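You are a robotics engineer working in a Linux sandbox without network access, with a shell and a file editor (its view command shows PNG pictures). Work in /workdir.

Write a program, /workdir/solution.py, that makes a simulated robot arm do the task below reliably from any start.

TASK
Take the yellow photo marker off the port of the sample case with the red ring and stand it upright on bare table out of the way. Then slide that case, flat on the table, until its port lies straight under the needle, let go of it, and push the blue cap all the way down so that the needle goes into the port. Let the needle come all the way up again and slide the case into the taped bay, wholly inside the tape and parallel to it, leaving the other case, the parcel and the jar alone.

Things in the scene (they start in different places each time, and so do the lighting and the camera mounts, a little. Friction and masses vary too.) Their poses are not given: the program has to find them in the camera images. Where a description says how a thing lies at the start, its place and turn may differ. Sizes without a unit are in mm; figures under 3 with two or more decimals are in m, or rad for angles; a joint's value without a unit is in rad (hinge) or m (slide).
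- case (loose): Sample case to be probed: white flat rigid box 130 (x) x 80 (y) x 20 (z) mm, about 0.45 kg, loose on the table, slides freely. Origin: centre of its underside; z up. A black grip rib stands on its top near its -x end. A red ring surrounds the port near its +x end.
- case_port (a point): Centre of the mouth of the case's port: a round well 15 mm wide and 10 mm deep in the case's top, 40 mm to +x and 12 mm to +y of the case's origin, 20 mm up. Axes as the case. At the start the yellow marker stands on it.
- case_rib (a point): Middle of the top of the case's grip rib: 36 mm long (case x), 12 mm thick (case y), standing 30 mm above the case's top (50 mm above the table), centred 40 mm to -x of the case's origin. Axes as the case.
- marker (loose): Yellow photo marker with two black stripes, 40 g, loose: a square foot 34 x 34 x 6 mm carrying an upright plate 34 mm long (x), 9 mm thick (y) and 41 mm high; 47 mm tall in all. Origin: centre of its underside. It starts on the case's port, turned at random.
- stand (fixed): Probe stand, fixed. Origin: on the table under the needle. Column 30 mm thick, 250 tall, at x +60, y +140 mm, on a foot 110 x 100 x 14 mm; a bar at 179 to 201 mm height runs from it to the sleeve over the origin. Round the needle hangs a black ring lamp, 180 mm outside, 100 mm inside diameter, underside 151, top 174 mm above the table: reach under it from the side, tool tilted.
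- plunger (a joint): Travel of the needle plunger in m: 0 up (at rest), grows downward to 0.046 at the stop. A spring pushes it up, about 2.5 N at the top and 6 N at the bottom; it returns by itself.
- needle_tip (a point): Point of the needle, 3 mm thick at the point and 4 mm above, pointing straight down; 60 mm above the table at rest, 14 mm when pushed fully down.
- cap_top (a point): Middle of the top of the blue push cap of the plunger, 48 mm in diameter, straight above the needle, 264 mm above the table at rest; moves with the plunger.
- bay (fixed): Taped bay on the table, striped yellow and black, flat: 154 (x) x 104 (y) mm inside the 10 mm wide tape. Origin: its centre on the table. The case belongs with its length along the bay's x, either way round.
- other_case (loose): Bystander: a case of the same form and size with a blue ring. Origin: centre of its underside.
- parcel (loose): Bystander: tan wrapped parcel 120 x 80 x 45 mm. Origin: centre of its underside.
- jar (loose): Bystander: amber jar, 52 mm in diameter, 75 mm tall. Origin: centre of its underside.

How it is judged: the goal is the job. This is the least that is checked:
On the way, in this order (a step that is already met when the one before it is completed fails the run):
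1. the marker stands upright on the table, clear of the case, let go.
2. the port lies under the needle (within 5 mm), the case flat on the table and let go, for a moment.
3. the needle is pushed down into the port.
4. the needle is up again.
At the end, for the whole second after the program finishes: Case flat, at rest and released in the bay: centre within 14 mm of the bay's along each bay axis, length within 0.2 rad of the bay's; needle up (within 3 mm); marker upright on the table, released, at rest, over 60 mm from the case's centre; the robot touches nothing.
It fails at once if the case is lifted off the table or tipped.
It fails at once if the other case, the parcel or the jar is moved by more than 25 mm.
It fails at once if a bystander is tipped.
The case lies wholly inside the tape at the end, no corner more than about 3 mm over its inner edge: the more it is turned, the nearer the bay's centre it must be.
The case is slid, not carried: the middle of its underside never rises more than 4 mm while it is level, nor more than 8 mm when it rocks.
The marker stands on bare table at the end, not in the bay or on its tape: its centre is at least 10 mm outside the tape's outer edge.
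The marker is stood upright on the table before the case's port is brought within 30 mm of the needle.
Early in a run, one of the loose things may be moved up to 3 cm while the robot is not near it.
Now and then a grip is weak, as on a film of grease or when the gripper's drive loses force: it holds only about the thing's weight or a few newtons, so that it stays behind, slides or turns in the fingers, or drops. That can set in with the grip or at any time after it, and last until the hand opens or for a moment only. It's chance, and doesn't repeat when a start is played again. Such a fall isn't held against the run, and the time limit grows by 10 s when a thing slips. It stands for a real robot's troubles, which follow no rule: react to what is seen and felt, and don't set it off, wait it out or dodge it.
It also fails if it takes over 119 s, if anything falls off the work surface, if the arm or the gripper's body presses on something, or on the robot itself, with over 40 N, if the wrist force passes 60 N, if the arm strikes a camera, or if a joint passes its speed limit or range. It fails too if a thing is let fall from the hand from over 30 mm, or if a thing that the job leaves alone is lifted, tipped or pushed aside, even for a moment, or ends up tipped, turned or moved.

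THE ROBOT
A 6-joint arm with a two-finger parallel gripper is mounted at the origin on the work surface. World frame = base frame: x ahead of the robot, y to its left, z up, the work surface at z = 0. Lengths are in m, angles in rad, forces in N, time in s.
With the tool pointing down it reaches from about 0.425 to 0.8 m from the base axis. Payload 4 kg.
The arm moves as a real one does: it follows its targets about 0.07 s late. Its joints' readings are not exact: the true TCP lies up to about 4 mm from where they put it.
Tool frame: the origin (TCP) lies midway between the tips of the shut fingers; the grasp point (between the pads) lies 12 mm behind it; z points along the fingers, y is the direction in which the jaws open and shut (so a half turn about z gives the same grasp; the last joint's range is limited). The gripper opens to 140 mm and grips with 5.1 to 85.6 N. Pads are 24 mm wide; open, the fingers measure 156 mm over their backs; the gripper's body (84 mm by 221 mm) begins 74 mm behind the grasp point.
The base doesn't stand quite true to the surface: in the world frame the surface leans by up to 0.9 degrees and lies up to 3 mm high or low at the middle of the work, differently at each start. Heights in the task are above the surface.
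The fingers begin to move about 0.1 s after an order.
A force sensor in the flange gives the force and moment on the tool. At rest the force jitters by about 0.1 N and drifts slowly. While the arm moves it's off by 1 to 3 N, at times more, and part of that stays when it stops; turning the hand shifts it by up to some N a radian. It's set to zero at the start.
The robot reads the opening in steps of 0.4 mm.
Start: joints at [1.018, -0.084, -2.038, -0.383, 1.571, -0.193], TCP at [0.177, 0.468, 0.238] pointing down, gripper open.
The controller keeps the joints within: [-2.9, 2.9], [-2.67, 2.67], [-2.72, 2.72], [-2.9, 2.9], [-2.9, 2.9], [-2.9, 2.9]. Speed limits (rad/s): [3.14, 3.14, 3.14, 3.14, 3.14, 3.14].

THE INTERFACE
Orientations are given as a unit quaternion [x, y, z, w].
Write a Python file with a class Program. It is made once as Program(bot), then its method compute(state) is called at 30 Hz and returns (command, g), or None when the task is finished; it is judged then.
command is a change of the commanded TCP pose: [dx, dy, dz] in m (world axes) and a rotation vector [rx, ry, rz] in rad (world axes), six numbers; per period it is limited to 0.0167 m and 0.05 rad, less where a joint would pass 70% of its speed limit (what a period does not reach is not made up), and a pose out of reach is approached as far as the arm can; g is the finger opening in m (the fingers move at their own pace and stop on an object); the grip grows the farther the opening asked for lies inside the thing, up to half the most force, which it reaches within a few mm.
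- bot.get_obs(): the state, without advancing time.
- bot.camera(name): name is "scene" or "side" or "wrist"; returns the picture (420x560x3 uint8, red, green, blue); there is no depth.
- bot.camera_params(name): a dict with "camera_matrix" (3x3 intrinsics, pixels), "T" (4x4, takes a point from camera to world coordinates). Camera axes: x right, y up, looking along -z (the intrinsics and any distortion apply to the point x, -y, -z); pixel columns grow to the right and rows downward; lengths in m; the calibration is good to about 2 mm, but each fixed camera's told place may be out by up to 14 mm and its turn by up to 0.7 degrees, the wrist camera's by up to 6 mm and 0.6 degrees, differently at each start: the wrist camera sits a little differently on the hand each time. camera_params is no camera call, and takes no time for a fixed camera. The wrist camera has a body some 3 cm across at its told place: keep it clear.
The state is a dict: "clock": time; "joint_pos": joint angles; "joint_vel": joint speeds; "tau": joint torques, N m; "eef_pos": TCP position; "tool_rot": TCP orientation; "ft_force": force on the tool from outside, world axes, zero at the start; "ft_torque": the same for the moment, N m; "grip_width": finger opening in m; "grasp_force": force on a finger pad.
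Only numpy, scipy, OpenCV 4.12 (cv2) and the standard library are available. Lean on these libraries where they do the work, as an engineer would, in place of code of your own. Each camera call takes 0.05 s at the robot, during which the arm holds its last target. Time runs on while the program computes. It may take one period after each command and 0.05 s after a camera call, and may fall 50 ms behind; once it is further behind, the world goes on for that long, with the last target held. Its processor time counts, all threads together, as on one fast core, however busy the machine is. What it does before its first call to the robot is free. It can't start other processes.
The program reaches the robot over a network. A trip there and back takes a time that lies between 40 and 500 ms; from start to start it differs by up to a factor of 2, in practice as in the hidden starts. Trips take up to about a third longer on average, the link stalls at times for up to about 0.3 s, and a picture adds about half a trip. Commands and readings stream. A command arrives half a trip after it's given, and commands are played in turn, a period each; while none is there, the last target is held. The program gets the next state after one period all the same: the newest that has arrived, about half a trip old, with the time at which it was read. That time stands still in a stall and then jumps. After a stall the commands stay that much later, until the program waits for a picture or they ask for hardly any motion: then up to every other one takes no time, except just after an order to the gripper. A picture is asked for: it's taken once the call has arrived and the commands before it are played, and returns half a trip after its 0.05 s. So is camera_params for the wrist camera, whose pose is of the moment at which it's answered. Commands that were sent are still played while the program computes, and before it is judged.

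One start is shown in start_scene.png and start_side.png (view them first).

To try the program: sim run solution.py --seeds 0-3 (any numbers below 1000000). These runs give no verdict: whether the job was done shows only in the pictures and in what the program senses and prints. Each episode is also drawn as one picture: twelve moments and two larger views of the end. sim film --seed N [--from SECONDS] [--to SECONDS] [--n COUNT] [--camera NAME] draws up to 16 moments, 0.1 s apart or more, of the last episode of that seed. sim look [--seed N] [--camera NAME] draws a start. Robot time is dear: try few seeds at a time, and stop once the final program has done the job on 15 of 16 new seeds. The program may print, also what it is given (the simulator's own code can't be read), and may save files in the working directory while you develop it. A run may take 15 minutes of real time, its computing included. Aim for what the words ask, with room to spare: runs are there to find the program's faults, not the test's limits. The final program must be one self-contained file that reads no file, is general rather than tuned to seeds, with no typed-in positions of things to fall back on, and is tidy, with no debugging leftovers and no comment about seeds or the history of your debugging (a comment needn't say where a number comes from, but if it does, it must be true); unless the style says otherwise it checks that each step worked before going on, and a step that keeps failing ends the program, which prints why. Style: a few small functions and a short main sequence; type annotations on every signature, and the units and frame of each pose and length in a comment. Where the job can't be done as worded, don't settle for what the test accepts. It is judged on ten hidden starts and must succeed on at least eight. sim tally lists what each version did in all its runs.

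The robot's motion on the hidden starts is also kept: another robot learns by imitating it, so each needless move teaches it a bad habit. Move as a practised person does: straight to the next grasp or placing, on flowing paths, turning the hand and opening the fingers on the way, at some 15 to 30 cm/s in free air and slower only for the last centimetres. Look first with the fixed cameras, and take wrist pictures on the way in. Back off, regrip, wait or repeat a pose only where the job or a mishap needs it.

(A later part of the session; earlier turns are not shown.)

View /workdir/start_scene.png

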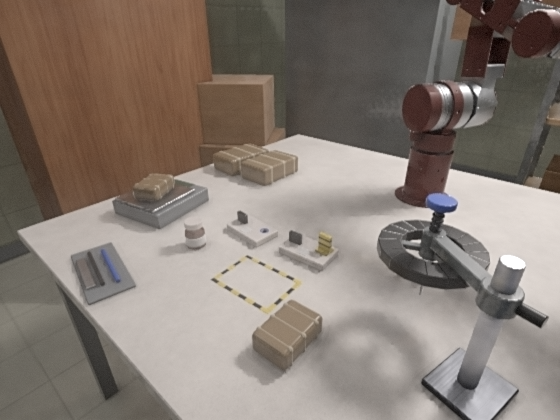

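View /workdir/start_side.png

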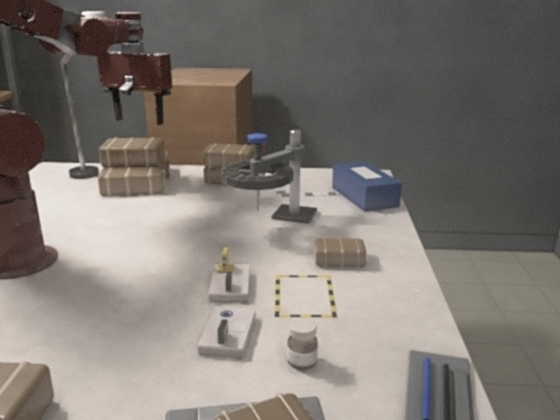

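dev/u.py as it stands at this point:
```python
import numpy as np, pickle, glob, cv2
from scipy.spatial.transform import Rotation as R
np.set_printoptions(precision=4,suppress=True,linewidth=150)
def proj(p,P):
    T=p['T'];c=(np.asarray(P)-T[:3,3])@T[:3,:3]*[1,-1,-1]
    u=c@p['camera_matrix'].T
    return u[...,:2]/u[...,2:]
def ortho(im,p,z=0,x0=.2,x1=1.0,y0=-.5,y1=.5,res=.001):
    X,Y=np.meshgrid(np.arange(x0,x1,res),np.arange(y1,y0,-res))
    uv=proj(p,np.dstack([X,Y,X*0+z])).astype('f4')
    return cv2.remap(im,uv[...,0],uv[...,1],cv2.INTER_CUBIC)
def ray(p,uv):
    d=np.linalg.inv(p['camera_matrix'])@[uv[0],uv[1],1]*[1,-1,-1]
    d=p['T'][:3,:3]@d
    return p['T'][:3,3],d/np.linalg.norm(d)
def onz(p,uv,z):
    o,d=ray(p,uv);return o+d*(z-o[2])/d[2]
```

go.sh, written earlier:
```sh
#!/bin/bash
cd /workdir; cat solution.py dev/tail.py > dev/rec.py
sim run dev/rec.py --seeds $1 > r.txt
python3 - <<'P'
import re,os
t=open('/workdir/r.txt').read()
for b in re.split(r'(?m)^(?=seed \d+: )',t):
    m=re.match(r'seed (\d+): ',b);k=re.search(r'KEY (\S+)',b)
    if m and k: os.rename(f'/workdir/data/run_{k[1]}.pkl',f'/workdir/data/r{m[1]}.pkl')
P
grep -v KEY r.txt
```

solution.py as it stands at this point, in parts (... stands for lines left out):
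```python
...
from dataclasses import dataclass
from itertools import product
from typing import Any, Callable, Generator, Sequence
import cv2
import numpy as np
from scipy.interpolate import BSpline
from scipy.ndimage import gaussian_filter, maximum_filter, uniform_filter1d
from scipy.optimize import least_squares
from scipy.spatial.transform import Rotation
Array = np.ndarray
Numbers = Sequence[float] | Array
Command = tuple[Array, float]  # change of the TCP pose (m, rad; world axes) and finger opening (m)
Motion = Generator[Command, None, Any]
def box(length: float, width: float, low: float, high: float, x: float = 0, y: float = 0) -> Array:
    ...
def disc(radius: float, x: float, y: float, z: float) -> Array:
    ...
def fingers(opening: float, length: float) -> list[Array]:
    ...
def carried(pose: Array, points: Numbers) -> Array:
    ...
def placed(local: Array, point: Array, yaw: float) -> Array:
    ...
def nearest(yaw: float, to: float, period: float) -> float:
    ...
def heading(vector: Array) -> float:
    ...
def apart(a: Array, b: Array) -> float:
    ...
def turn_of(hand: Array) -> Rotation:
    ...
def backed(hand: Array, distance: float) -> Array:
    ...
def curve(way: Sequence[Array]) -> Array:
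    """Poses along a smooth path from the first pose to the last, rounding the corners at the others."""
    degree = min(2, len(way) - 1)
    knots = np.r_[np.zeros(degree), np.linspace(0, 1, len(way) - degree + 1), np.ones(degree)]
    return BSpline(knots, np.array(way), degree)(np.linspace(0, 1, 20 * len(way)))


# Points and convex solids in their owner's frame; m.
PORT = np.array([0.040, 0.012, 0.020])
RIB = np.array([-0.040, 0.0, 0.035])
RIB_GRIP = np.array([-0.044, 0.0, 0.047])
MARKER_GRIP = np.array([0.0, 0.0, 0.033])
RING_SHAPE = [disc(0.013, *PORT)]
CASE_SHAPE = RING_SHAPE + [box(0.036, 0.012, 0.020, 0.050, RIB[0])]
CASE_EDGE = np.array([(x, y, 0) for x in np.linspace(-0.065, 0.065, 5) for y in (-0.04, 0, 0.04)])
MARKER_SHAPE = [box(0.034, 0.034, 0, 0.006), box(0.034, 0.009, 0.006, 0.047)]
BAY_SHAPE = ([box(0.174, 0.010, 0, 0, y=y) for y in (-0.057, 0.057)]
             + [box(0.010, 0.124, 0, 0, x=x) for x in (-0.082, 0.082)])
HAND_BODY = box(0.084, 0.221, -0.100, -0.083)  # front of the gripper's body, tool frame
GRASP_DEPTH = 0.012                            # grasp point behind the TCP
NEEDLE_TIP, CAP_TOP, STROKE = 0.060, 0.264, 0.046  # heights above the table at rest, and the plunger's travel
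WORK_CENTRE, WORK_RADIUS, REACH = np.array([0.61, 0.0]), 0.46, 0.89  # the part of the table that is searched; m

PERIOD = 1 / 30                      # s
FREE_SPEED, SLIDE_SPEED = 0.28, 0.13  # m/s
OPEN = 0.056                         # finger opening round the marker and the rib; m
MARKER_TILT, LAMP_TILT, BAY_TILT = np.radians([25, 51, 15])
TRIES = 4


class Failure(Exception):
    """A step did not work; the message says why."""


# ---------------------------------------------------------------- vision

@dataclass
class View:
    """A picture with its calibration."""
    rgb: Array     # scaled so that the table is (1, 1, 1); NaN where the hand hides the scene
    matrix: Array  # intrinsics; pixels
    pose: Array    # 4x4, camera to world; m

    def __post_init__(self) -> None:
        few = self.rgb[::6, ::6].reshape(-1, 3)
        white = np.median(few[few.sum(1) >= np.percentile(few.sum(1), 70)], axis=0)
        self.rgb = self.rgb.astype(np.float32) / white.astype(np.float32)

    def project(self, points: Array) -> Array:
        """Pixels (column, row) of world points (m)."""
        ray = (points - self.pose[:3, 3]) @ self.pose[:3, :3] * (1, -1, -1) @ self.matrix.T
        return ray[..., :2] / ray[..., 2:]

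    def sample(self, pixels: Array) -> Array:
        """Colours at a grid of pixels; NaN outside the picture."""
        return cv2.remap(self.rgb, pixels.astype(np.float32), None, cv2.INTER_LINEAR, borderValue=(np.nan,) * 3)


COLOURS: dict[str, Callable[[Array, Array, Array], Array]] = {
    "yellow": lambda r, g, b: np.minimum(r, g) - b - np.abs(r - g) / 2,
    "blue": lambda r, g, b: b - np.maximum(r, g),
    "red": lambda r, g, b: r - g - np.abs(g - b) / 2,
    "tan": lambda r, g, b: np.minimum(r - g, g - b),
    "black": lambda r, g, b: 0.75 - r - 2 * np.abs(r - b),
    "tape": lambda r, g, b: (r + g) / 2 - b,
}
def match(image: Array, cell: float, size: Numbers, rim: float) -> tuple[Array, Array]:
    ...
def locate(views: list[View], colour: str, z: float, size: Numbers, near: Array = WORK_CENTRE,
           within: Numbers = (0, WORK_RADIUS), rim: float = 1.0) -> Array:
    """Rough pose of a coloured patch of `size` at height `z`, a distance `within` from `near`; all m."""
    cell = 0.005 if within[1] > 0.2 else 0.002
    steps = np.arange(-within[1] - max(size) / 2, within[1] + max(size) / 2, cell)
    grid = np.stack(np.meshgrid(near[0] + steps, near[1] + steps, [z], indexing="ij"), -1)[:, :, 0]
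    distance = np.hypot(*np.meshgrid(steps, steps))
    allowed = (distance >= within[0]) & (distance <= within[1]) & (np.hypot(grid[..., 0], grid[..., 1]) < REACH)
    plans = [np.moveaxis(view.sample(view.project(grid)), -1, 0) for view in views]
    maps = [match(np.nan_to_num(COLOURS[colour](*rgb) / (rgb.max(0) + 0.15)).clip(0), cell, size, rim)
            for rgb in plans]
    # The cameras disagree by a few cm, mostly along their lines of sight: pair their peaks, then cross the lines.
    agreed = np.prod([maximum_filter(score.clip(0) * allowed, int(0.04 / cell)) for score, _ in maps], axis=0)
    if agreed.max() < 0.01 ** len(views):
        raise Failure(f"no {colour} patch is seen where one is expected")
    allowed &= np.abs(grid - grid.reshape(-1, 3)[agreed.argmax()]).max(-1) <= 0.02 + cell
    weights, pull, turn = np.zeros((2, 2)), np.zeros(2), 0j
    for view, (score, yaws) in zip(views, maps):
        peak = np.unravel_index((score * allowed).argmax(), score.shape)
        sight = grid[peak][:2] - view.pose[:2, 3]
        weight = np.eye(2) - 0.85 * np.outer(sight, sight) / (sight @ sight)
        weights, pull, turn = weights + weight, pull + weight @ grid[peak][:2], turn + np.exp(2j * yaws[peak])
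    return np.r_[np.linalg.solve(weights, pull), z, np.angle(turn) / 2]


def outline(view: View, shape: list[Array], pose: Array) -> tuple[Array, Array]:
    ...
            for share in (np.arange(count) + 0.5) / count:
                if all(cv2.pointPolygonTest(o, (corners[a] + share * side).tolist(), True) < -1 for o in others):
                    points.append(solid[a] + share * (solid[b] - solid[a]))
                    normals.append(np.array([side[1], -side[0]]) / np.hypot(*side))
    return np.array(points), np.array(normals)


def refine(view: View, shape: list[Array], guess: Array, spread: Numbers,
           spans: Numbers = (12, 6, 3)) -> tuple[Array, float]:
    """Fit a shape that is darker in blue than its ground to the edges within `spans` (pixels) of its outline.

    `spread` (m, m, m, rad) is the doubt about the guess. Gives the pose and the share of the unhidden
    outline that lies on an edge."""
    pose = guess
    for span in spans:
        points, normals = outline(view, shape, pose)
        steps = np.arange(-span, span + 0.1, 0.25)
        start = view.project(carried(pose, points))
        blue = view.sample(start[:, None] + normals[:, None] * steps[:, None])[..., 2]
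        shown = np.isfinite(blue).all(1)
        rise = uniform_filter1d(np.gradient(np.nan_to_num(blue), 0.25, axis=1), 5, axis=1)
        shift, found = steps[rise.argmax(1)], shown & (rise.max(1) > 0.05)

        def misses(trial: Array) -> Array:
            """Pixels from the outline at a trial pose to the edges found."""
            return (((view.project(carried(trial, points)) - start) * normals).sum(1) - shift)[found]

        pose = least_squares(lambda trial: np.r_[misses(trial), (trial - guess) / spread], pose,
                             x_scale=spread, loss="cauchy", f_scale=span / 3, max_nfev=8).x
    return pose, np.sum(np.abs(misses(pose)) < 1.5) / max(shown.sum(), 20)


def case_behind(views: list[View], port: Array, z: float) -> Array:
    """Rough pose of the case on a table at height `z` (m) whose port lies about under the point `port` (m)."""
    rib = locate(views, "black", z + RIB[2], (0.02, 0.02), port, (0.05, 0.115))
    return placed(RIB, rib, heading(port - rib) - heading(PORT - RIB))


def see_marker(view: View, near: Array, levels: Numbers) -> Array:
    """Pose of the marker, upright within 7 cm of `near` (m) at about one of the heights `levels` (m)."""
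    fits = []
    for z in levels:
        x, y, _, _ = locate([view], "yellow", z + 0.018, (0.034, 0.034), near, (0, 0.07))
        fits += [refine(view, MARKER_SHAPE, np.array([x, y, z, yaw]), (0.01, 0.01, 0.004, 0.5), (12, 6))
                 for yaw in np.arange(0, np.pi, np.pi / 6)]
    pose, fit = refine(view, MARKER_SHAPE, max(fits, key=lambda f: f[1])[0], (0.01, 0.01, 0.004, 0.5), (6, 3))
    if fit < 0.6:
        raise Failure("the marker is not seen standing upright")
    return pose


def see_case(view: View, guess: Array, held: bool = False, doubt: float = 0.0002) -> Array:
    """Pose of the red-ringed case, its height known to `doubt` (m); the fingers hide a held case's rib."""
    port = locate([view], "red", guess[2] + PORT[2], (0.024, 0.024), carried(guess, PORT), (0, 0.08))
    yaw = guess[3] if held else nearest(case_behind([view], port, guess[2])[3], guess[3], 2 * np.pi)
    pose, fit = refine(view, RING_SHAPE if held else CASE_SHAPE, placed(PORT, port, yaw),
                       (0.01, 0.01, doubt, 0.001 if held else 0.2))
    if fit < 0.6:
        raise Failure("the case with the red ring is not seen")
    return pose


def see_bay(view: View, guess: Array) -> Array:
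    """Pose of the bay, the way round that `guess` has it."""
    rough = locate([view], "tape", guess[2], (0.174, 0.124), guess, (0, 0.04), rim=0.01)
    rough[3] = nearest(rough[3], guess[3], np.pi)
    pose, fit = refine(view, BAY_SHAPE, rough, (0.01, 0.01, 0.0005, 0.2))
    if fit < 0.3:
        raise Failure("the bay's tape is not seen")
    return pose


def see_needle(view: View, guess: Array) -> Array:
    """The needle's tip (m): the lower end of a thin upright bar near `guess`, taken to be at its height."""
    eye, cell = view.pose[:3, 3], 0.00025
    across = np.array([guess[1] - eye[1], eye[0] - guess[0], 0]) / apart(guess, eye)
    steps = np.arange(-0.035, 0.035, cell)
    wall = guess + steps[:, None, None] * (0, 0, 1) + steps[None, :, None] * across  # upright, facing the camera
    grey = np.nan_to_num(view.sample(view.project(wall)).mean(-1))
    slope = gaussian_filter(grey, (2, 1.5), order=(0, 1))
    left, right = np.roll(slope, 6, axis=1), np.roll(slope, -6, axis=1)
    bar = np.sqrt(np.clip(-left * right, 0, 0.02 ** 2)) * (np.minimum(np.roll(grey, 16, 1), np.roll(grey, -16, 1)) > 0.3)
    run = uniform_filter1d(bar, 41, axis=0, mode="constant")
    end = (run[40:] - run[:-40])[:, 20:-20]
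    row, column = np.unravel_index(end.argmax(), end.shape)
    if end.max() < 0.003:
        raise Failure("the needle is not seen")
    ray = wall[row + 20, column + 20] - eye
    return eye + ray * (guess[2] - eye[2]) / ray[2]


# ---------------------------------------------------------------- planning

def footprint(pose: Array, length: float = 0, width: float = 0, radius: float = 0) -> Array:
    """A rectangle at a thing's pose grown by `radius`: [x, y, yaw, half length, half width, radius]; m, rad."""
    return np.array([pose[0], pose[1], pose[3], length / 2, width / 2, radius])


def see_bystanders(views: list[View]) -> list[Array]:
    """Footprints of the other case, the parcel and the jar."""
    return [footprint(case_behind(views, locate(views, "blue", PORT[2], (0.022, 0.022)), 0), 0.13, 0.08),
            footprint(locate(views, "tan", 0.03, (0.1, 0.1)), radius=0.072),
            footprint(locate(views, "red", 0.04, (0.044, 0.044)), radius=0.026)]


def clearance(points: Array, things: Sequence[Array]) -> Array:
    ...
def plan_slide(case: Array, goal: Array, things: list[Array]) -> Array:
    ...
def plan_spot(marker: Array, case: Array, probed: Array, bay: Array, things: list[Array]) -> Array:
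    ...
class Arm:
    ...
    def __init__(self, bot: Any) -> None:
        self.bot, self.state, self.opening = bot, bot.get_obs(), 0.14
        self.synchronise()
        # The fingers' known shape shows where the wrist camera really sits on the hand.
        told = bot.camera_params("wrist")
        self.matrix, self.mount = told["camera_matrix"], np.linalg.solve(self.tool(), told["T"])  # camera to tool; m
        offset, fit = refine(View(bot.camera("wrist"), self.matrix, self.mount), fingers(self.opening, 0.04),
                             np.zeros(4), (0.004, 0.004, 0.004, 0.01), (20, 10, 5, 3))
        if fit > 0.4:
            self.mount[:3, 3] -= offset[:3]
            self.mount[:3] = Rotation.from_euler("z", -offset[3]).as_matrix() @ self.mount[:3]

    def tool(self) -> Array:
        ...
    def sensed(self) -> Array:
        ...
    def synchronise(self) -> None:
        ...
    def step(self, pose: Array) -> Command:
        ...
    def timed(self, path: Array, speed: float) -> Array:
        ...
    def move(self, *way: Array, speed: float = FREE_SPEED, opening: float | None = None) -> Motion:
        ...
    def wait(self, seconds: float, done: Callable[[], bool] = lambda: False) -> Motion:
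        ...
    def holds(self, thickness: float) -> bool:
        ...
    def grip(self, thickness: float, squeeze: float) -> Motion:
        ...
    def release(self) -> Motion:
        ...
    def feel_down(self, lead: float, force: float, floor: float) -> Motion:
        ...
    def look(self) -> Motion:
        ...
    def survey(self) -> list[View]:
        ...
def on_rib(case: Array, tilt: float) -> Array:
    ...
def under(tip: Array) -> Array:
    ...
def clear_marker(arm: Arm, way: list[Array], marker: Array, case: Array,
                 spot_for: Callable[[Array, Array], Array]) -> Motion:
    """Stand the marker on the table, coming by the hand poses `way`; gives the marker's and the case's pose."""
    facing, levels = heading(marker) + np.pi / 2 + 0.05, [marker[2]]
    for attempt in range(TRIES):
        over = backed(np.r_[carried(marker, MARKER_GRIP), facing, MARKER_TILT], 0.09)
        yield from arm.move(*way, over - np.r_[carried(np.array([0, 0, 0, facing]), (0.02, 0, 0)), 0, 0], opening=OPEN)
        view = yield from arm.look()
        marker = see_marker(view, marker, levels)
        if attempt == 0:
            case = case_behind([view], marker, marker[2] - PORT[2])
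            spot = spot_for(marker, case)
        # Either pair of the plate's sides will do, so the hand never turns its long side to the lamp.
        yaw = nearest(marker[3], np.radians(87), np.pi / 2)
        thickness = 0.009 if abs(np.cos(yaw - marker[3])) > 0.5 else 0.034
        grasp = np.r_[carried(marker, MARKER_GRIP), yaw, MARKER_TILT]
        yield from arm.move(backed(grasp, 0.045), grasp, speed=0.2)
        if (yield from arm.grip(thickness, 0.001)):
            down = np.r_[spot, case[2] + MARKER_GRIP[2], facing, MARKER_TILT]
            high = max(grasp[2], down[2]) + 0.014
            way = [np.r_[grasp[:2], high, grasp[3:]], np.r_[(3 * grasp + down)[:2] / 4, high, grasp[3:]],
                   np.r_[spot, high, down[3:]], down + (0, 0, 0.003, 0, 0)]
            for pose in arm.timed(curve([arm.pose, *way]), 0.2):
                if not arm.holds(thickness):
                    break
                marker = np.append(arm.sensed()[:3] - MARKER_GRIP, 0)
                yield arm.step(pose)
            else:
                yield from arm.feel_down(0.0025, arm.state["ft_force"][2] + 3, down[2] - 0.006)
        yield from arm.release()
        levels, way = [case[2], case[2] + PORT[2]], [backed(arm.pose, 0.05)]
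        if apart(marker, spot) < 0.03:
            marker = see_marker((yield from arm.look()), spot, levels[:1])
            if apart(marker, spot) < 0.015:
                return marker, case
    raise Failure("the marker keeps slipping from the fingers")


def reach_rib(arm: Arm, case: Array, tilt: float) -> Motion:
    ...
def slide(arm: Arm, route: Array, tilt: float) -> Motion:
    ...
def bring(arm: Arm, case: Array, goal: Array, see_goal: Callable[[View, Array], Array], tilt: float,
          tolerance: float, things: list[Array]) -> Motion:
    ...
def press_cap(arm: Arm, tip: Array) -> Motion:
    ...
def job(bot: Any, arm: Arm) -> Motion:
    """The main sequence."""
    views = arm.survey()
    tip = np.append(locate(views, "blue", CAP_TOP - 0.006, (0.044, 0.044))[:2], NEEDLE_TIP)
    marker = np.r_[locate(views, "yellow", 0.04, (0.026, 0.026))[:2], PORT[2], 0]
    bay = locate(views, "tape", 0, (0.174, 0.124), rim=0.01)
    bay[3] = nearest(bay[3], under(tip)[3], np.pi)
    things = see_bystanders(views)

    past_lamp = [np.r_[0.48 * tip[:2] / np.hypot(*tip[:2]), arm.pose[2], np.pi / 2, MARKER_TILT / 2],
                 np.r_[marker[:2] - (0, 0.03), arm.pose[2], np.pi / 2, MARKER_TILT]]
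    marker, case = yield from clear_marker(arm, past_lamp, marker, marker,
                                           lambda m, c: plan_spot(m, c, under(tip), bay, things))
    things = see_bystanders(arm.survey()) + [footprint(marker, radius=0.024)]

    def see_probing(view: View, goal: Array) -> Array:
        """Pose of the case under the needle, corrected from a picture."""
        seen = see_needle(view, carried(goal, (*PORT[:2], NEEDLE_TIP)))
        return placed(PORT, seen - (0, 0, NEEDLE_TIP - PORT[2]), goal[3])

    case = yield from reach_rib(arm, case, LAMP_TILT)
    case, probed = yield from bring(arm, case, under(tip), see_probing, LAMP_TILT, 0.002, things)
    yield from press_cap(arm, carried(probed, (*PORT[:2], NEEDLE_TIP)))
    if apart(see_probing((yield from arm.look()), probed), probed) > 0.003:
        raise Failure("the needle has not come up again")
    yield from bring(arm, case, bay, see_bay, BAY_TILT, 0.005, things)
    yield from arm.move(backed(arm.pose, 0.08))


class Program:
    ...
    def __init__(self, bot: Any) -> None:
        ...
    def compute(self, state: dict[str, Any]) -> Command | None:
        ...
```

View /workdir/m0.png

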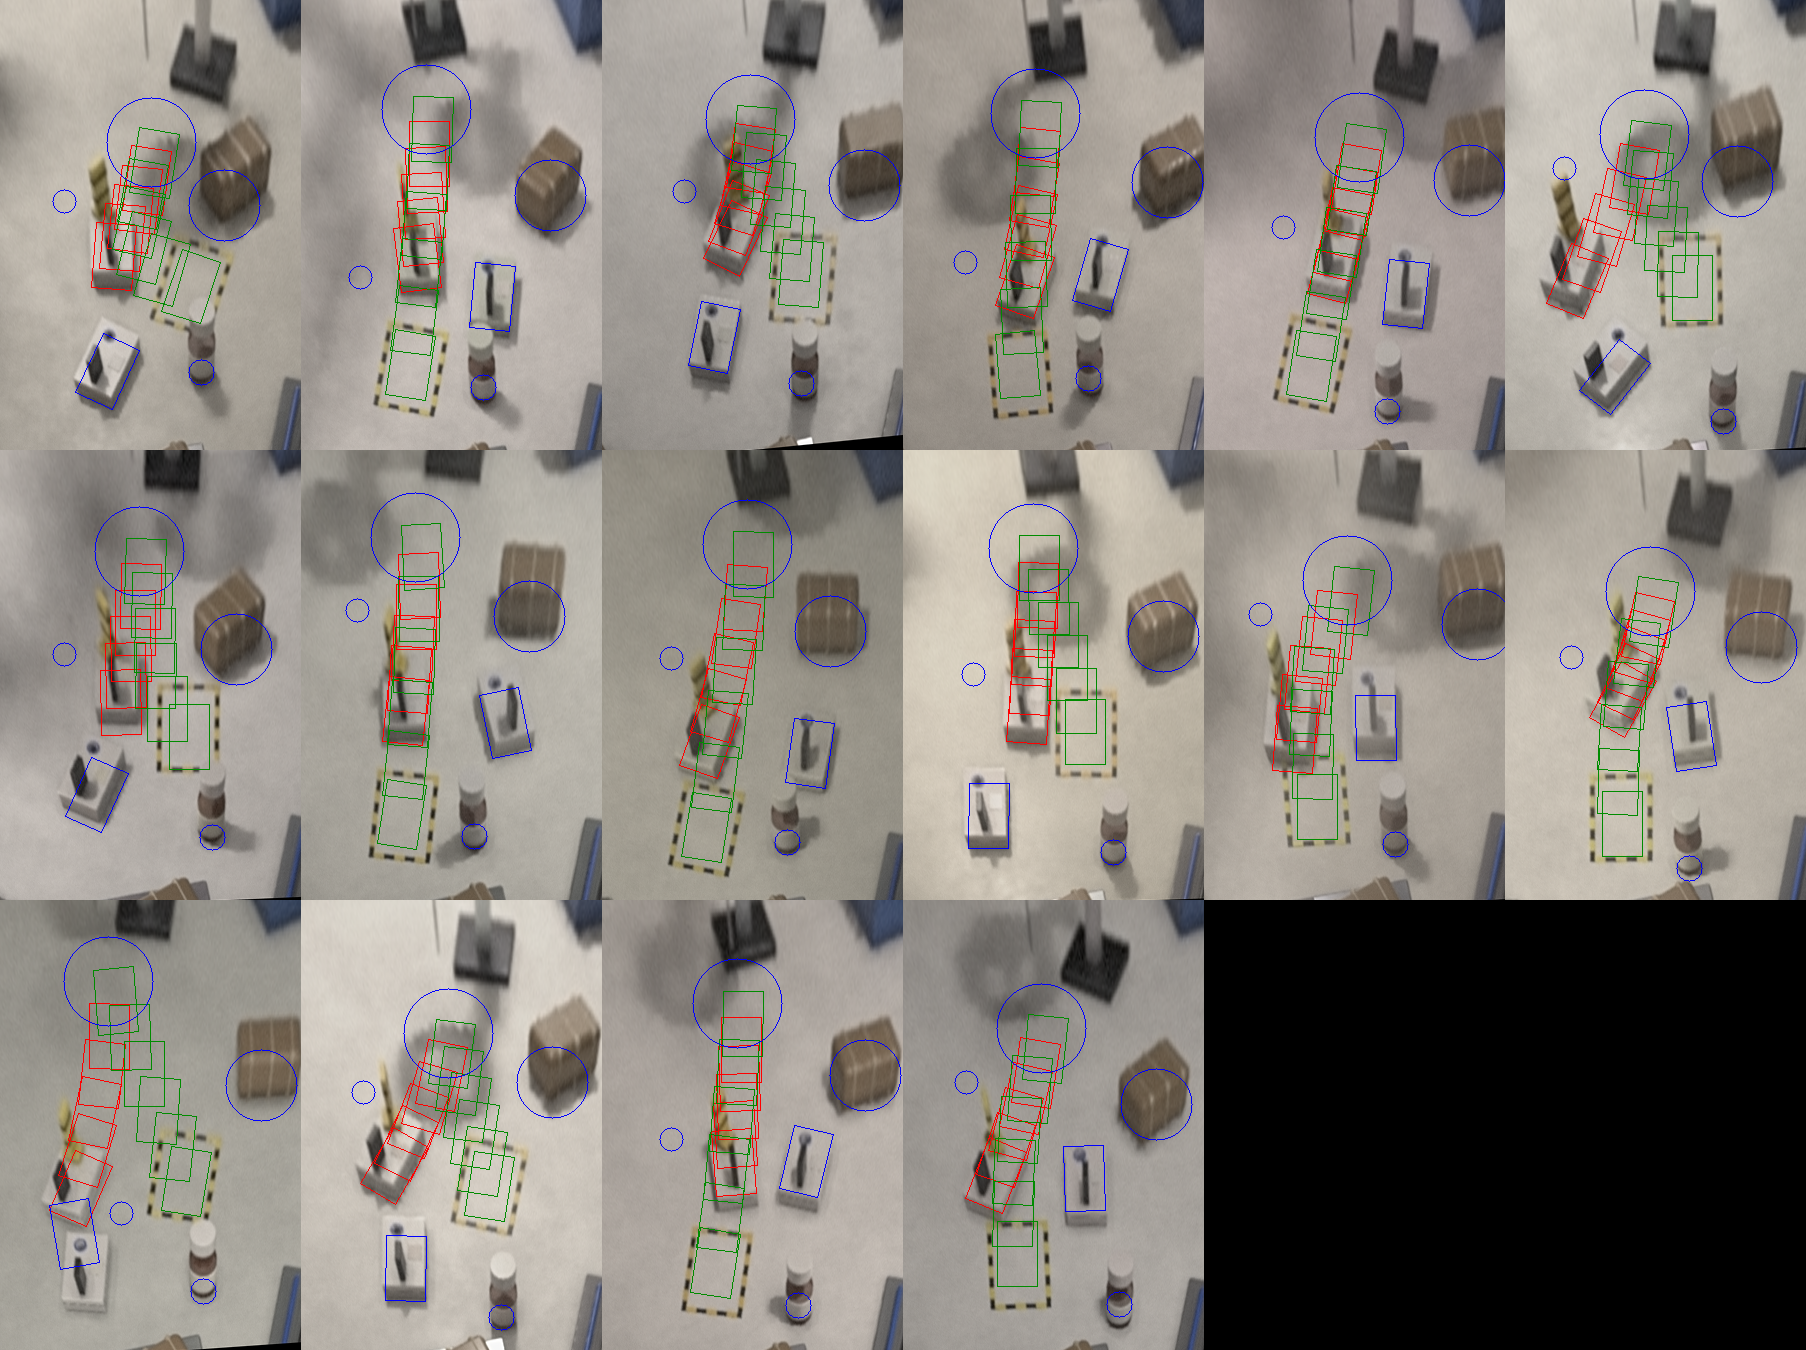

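```bash
cd /workdir; python3 - <<'E'
s=open('solution.py').read()
def rep(a,b):
    global s
    assert s.count(a)==1,a
    s=s.replace(a,b)
rep('''rim: float = 1.0) -> Array:
    """Rough pose of a coloured patch of `size` at height `z`, a distance `within` from `near`; all m."""''','''rim: float = 1.0, shun: Numbers = (0, 0)) -> Array:
    """Rough pose of a coloured patch of `size` at height `z`, a distance `within` from `near`, not at `shun`; all m."""''')
rep('''    allowed = (distance >= within[0]) & (distance <= within[1]) & (np.hypot(grid[..., 0], grid[..., 1]) < REACH)
''','''    allowed = (distance >= within[0]) & (distance <= within[1]) & (np.linalg.norm(grid[..., :2], axis=-1) < REACH)
    allowed &= np.linalg.norm(grid[..., :2] - shun[:2], axis=-1) > 0.05
''')
rep('def case_behind(views: list[View], port: Array, z: float) -> Array:','def case_behind(views: list[View], port: Array, z: float, shun: Numbers = (0, 0)) -> Array:')
rep('port, (0.05, 0.115))','port, (0.05, 0.115), shun=shun)')
rep('''def see_bystanders(views: list[View]) -> list[Array]:
    """Footprints of the other case, the parcel and the jar."""
    return [footprint(case_behind(views, locate(views, "blue", PORT[2], (0.022, 0.022)), 0), 0.13, 0.08),''','''def see_bystanders(views: list[View], case: Array) -> list[Array]:
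    """Footprints of the parcel, the jar and the case other than the one at that pose."""
    ring = locate(views, "blue", PORT[2], (0.022, 0.022))
    return [footprint(case_behind(views, ring, 0, carried(case, RIB)), 0.13, 0.08),''')
rep('things = see_bystanders(views)','things = see_bystanders(views, case_behind(views, marker, 0))')
rep('see_bystanders(arm.survey())','see_bystanders(arm.survey(), case)')
open('solution.py','w').write(s)
E
sed -i 's/things = see_bystanders(views)/things = see_bystanders(views,case_behind(views,marker,0))/' dev/tv.py; (cd dev; python3 tv.py | grep 012); dev/go.sh 0
```

```text
012 0.38 0.07 [ 0.6237 -0.2662] 0.233452350598575 [np.float64(0.033), np.float64(0.072)]
seed 0: ran (6.58 s, 0.22 s of it while the program computed)
  peaks (forces smoothed over 0.04 s; joint_speed as a share of its limit): {'wrist_N': 7.97, 'joint_speed': 0.3}
  printed:
    mount (array([-0.0031,  0.0012, -0.003 , -0.0093]), np.float64(0.7128712871287128))
      0.5 see_bystanders 0.09s [[0.515, -0.293, 1.133], [0.749, 0.038, 0.0], [0.702, -0.295, 0.0]] 
      ! see_marker the marker is not seen standing upright
    Stopped: the marker is not seen standing upright.
seed 0 drawn, picture: /workdir/pics/film_20_0.png
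1 run
```

```bash
cd /workdir/dev; cat > show.py <<'E'
import sys;sys.path.insert(0,'..')
from u import *
import solution as S
from solution import *
def un(x):
    if isinstance(x,tuple) and len(x) and isinstance(x[0],str) and x[0]=='V':
        v=View.__new__(View);v.rgb,v.matrix,v.pose=x[1].astype('f4'),x[2],x[3];return v
    return [un(y) for y in x] if isinstance(x,list) else x
def load(s): return pickle.load(open(f'../data/r{s}.pkl','rb'))
def img(v): return (np.nan_to_num(v.rgb,nan=.05)*190).clip(0,255).astype('u1')
def draw(im,v,shape,pose,c):
    for s in shape: cv2.polylines(im,[(cv2.convexHull(v.project(carried(pose,s)).astype('f4'))*16).astype('i4')],True,c,1,cv2.LINE_AA,4)
def sheet(out,n=3,name='../m0.png'):
    out=out+[out[0]*0]*(-len(out)%n)
    cv2.imwrite(name,np.vstack([np.hstack(out[i:i+n]) for i in range(0,len(out),n)])[...,::-1])
if __name__=='__main__':
  out=[];last=None
  for s in sys.argv[1:]:
    for n,t,a,k,r,f in load(s)['calls']:
        if n not in('see_marker','see_case','see_bay','see_needle'): continue
        v=un(a)[0]
        if last is None or not np.array_equal(last,v.pose): out.append(img(v));cv2.putText(out[-1],f'{s} {t:.1f}',(5,410),0,.6,(255,255,0))
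        last=v.pose
        if r is None: continue
        if n=='see_needle': cv2.circle(out[-1],v.project(r).round().astype(int).tolist(),6,(255,0,255),1)
        else: draw(out[-1],v,{'see_marker':MARKER_SHAPE,'see_case':CASE_SHAPE+[box(.13,.08,.02,.02)],'see_bay':BAY_SHAPE}[n],r,(0,255,0))
  sheet(out)
E
cat > t1.py <<'E'
from show import *
n,t,a,k,r,f=[c for c in load(0)['calls'] if c[0]=='see_marker'][0]
v,near,lv=un(a);out=[]
x,y,_,_=locate([v],'yellow',.038,(.034,.034),near,(0,.07));print(x,y,near)
for yaw in np.arange(0,np.pi,np.pi/6):
    g=np.array([x,y,.02,yaw]);p,q=refine(v,MARKER_SHAPE,g,(.01,.01,.004,.5),(12,6));print(p,q)
    im=img(v);draw(im,v,MARKER_SHAPE,g,(255,0,0));draw(im,v,MARKER_SHAPE,p,(0,255,0));out.append(im)
sheet(out)
E
python3 t1.py
```

View /workdir/m0.png

```text
0.5169518808408277 -0.018847963516122862 [ 0.514  -0.0258  0.02    0.    ]
[ 0.5207 -0.0214  0.0183 -0.5851] 0.43333333333333335
[ 0.5177 -0.0234  0.032   0.6897] 0.53125
[ 0.518  -0.0225  0.031   0.7878] 0.5675675675675675
[ 0.5211 -0.028   0.0278  1.8189] 0.42424242424242425
[ 0.5198 -0.02    0.0208  2.1413] 0.3783783783783784
[ 0.5177 -0.0224  0.0291  2.2593] 0.4722222222222222
```

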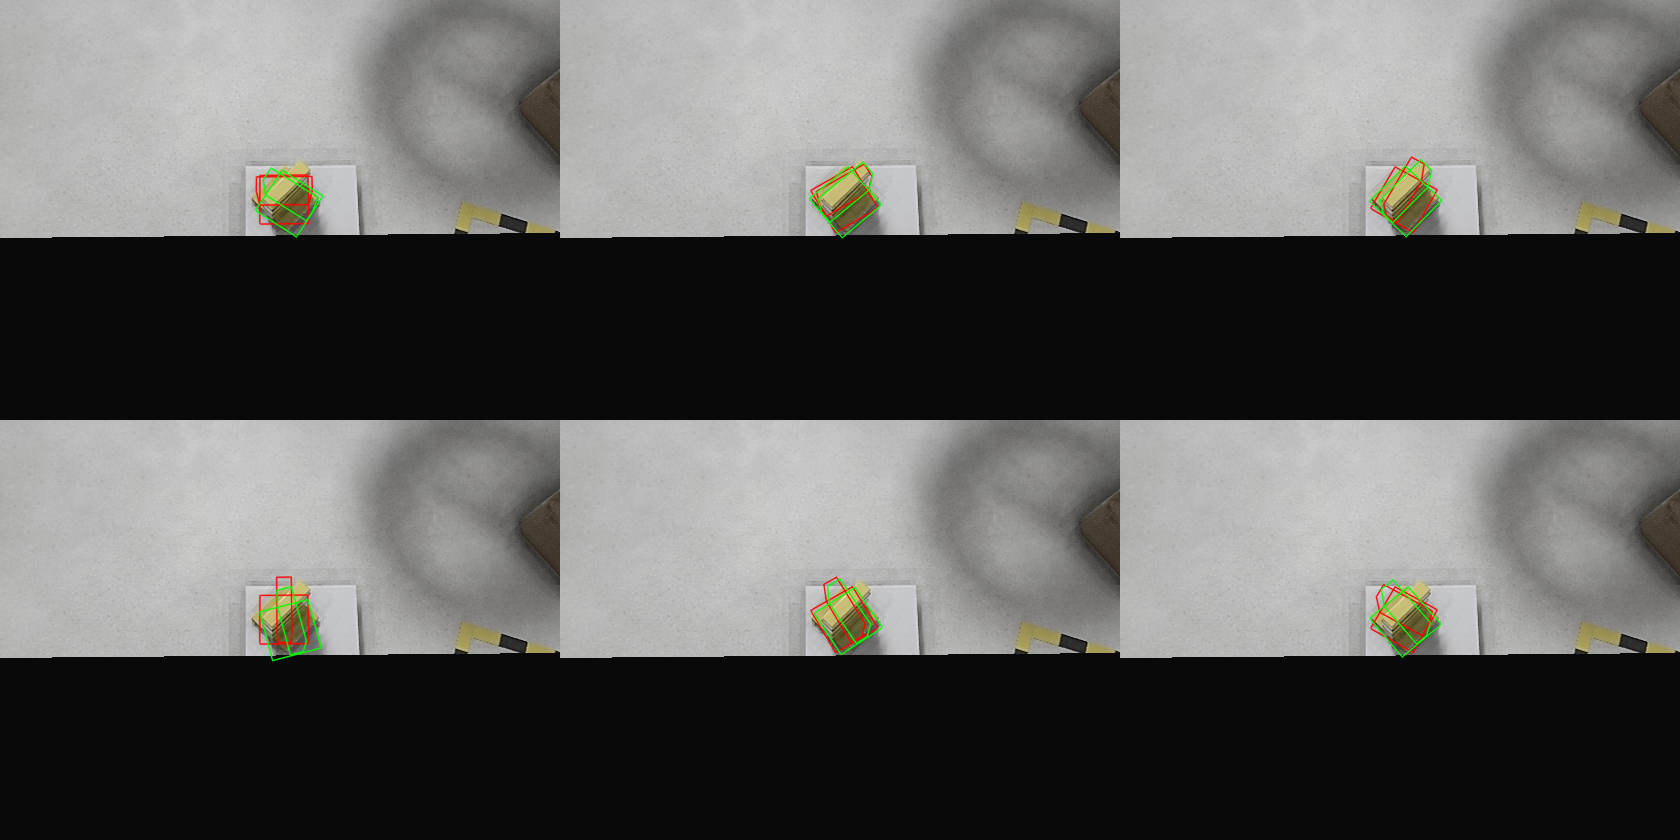

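```bash
cd /workdir/dev; cat > t1.py <<'E'
from show import *
L=load(0)
n,t,a,k,r,f=[c for c in L['calls'] if c[0]=='see_marker'][0]
v,near,lv=un(a);out=[]
raw=L['pics'][3][1]
v=View(raw,v.matrix,v.pose)
def z(v,shape,poses,c,k=6,h=55):
    c=c.astype(int)
    im=cv2.resize(img(v)[c[1]-h:c[1]+h,c[0]-h:c[0]+h],None,fx=k,fy=k,interpolation=cv2.INTER_CUBIC)
    for p,col in zip(poses,[(255,0,0),(0,255,0)]):
      for s in shape: cv2.polylines(im,[(((cv2.convexHull(v.project(carried(p,s)).astype('f4'))-c+h+.5)*k-.5)*16).astype('i4')],True,col,1,cv2.LINE_AA,4)
    return im
g=np.array([.518,-.021,.02,.75])
p,q=refine(v,MARKER_SHAPE,g,(.01,.01,.004,.5),(6,3,3));p2,q2=refine(v,MARKER_SHAPE,g,(.01,.01,.0001,.5),(6,3,3));print(p,q,p2,q2)
out=[z(v,MARKER_SHAPE,[p,p2],v.project(p[:3]+(0,0,.02)))]
log,pics=pickle.load(open('../data/p1.pkl','rb'))
for im,_,_,st in pics[:2]:
    H=np.eye(4);H[:3,:3]=R.from_quat(st['tool_rot']).as_matrix();H[:3,3]=st['eef_pos']
    v=View(im,v.matrix,H@L['mount'])
    p,q=refine(v,MARKER_SHAPE,g,(.01,.01,.004,.5),(10,6,3,3));p2,q2=refine(v,MARKER_SHAPE,g,(.01,.01,.0001,.5),(10,6,3,3));print(p,q,p2,q2)
    out.append(z(v,MARKER_SHAPE,[p,p2],v.project(p[:3]+(0,0,.02))))
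sheet(out)
E
python3 t1.py
```

View /workdir/m0.png

```text
[ 0.5177 -0.0188  0.0204  0.7866] 0.6666666666666666 [ 0.5178 -0.0187  0.02    0.7857] 0.7777777777777778
[ 0.5177 -0.0189  0.0212  0.7955] 0.9722222222222222 [ 0.5176 -0.0192  0.02    0.7959] 0.9722222222222222
[ 0.5181 -0.0131  0.0153  0.7734] 0.9024390243902439 [ 0.5182 -0.0168  0.02    0.7787] 0.9024390243902439
```

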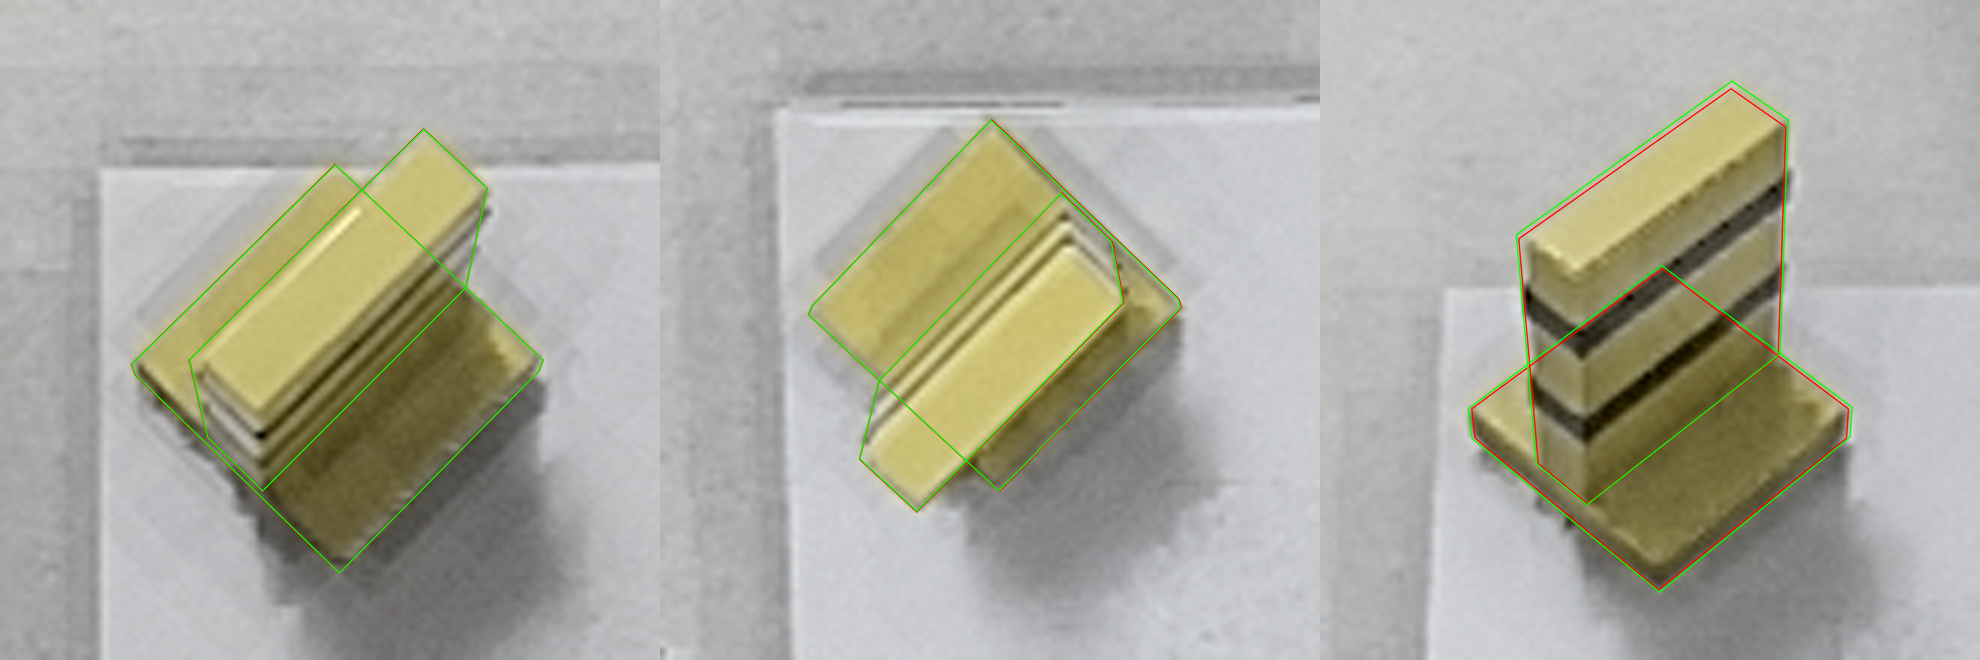

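```bash
cd /workdir; cat > dev/ed.py <<'E'
s=open('/workdir/solution.py').read()
def rep(a,b):
    global s
    assert s.count(a)==1,(s.count(a),a)
    s=s.replace(a,b)
def save(): open('/workdir/solution.py','w').write(s)
E
cd dev; python3 - <<'E'
from ed import *
rep('HAND_BODY = box(0.084, 0.221, -0.100, -0.083)  # front of the gripper\'s body, tool frame','HAND_BODY = box(0.036, 0.221, -0.110, -0.086)  # what the wrist camera sees of the gripper\'s body, tool frame')
rep('''def refine(view: View, shape: list[Array], guess: Array, spread: Numbers,
           spans: Numbers = (12, 6, 3)) -> tuple[Array, float]:
    """Fit a shape that is darker in blue than its ground to the edges within `spans` (pixels) of its outline.
''','''def refine(view: View, shape: list[Array], colour: str, guess: Array, spread: Numbers,
           spans: Numbers = (12, 6, 3)) -> tuple[Array, float]:
    """Fit a shape to the edges of its colour within `spans` (pixels) of its outline.
''')
rep('''        blue = view.sample(start[:, None] + normals[:, None] * steps[:, None])[..., 2]
        shown = np.isfinite(blue).all(1)
        rise = uniform_filter1d(np.gradient(np.nan_to_num(blue), 0.25, axis=1), 5, axis=1)
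        shift, found = steps[rise.argmax(1)], shown & (rise.max(1) > 0.05)
''','''        profile = COLOURS[colour](*view.sample(start[:, None] + normals[:, None] * steps[:, None]))
        shown = np.isfinite(profile).all(1)
        fall = -uniform_filter1d(np.gradient(np.nan_to_num(profile), 0.25, axis=1), 5, axis=1)
        shift, found = steps[fall.argmax(1)], shown & (fall.max(1) > 0.03)
''')
rep('''        """Colours at a grid of pixels; NaN outside the picture."""
        return cv2.remap(self.rgb, pixels.astype(np.float32), None, cv2.INTER_LINEAR, borderValue=(np.nan,) * 3)''','''        """Red, green and blue at a grid of pixels; NaN outside the picture."""
        rgb = cv2.remap(self.rgb, pixels.astype(np.float32), None, cv2.INTER_LINEAR, borderValue=(np.nan,) * 3)
        return np.moveaxis(rgb, -1, 0)''')
rep('plans = [np.moveaxis(view.sample(view.project(grid)), -1, 0) for view in views]','plans = [view.sample(view.project(grid)) for view in views]')
rep('view.sample(view.project(wall)).mean(-1)','view.sample(view.project(wall)).mean(0)')
rep('''    "tape": lambda r, g, b: (r + g) / 2 - b,
''','''    "yellowish": lambda r, g, b: (r + g) / 2 - b,
    "dark": lambda r, g, b: 1 - b,
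''')
s=None
import ed
ed.s=ed.s.replace('"tape"','"yellowish"')
rep('refine(view, MARKER_SHAPE, np.array([x, y, z, yaw]), (0.01, 0.01, 0.004, 0.5), (12, 6))','refine(view, MARKER_SHAPE, "yellowish", np.array([x, y, z, yaw]), spread, (12, 6, 3))')
rep('''    fits = []
''','''    fits, spread = [], (0.01, 0.01, 0.0002, 0.5)
''')
rep('refine(view, MARKER_SHAPE, max(fits, key=lambda f: f[1])[0], (0.01, 0.01, 0.004, 0.5), (6, 3))','max(fits, key=lambda f: f[1])')
rep('CASE_SHAPE, placed(','CASE_SHAPE, "dark", placed(')
rep('BAY_SHAPE, rough','BAY_SHAPE, "dark", rough')
rep('fingers(self.opening, 0.04),\n                             np','fingers(self.opening, 0.04),\n                             "dark", np')
rep('(0.02, 0, 0)), 0, 0]','(0.035, 0, 0)), 0, 0]')
save()
E
cat > t1.py <<'E'
from show import *
L=load(0)
n,t,a,k,r,f=[c for c in L['calls'] if c[0]=='see_marker'][0]
v,near,lv=un(a);out=[]
v=View(L['pics'][3][1],v.matrix,v.pose)
x,y,_,_=locate([v],'yellow',.038,(.034,.034),near,(0,.07));print(x,y,near)
for yaw in np.arange(0,np.pi,np.pi/6):
    g=np.array([x,y,.02,yaw]);p,q=refine(v,MARKER_SHAPE,'yellowish',g,(.01,.01,.0002,.5));print(p,q)
E
python3 t1.py; ./go.sh 0; python3 show.py 0
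```

View /workdir/m0.png

```text
0.5169518808408277 -0.018847963516122862 [ 0.514  -0.0258  0.02    0.    ]
[ 0.5176 -0.0179  0.02    0.7772] 0.8
[ 0.5175 -0.0182  0.02    0.7835] 0.8888888888888888
[ 0.5175 -0.0181  0.02    0.7803] 0.9166666666666666
[ 0.5201 -0.018   0.02    2.157 ] 0.2564102564102564
[ 0.5182 -0.0175  0.02    2.2889] 0.4358974358974359
[ 0.5175 -0.0181  0.02    2.3595] 0.6388888888888888
seed 0: stopped at 20.43 s: the force at the wrist passed 60 N (20.43 s, 0.28 s of it while the program computed)
  peaks (forces smoothed over 0.04 s; joint_speed as a share of its limit): {'wrist_N': 67.67, 'joint_speed': 0.7}
  printed:
    mount (array([-0.0031,  0.0012, -0.0031, -0.0092]), np.float64(0.7425742574257426))
      0.5 see_bystanders 0.12s [[0.515, -0.293, 1.133], [0.749, 0.038, 0.0], [0.702, -0.295, 0.0]] 
      5.1 see_marker 0.18s [ 0.5177 -0.0182  0.02    0.779 ] fit 0.64
      5.1 plan_spot 0.05s [0.4277 0.0518] 
     10.7 see_marker 0.27s [0.4294 0.0516 0.     1.5762] fit 0.25
     10.7 see_bystanders 0.12s [[0.516, -0.29, 1.128], [0.749, 0.038, 0.0], [0.701, -0.293, 0.0]] 
     13.7 see_case 0.04s [ 0.5316 -0.0569  0.0008  1.589 ] fit 0.88
     17.4 see_case 0.04s [0.5955 0.0936 0.0025 1.4454] fit 0.96
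     17.4 see_needle 0.02s [0.6087 0.1748 0.0625] 
     18.8 see_case 0.04s [ 0.5841  0.2078  0.0035 -1.2309] fit 0.62
seed 0 drawn, picture: /workdir/pics/film_21_0.png
1 run
```

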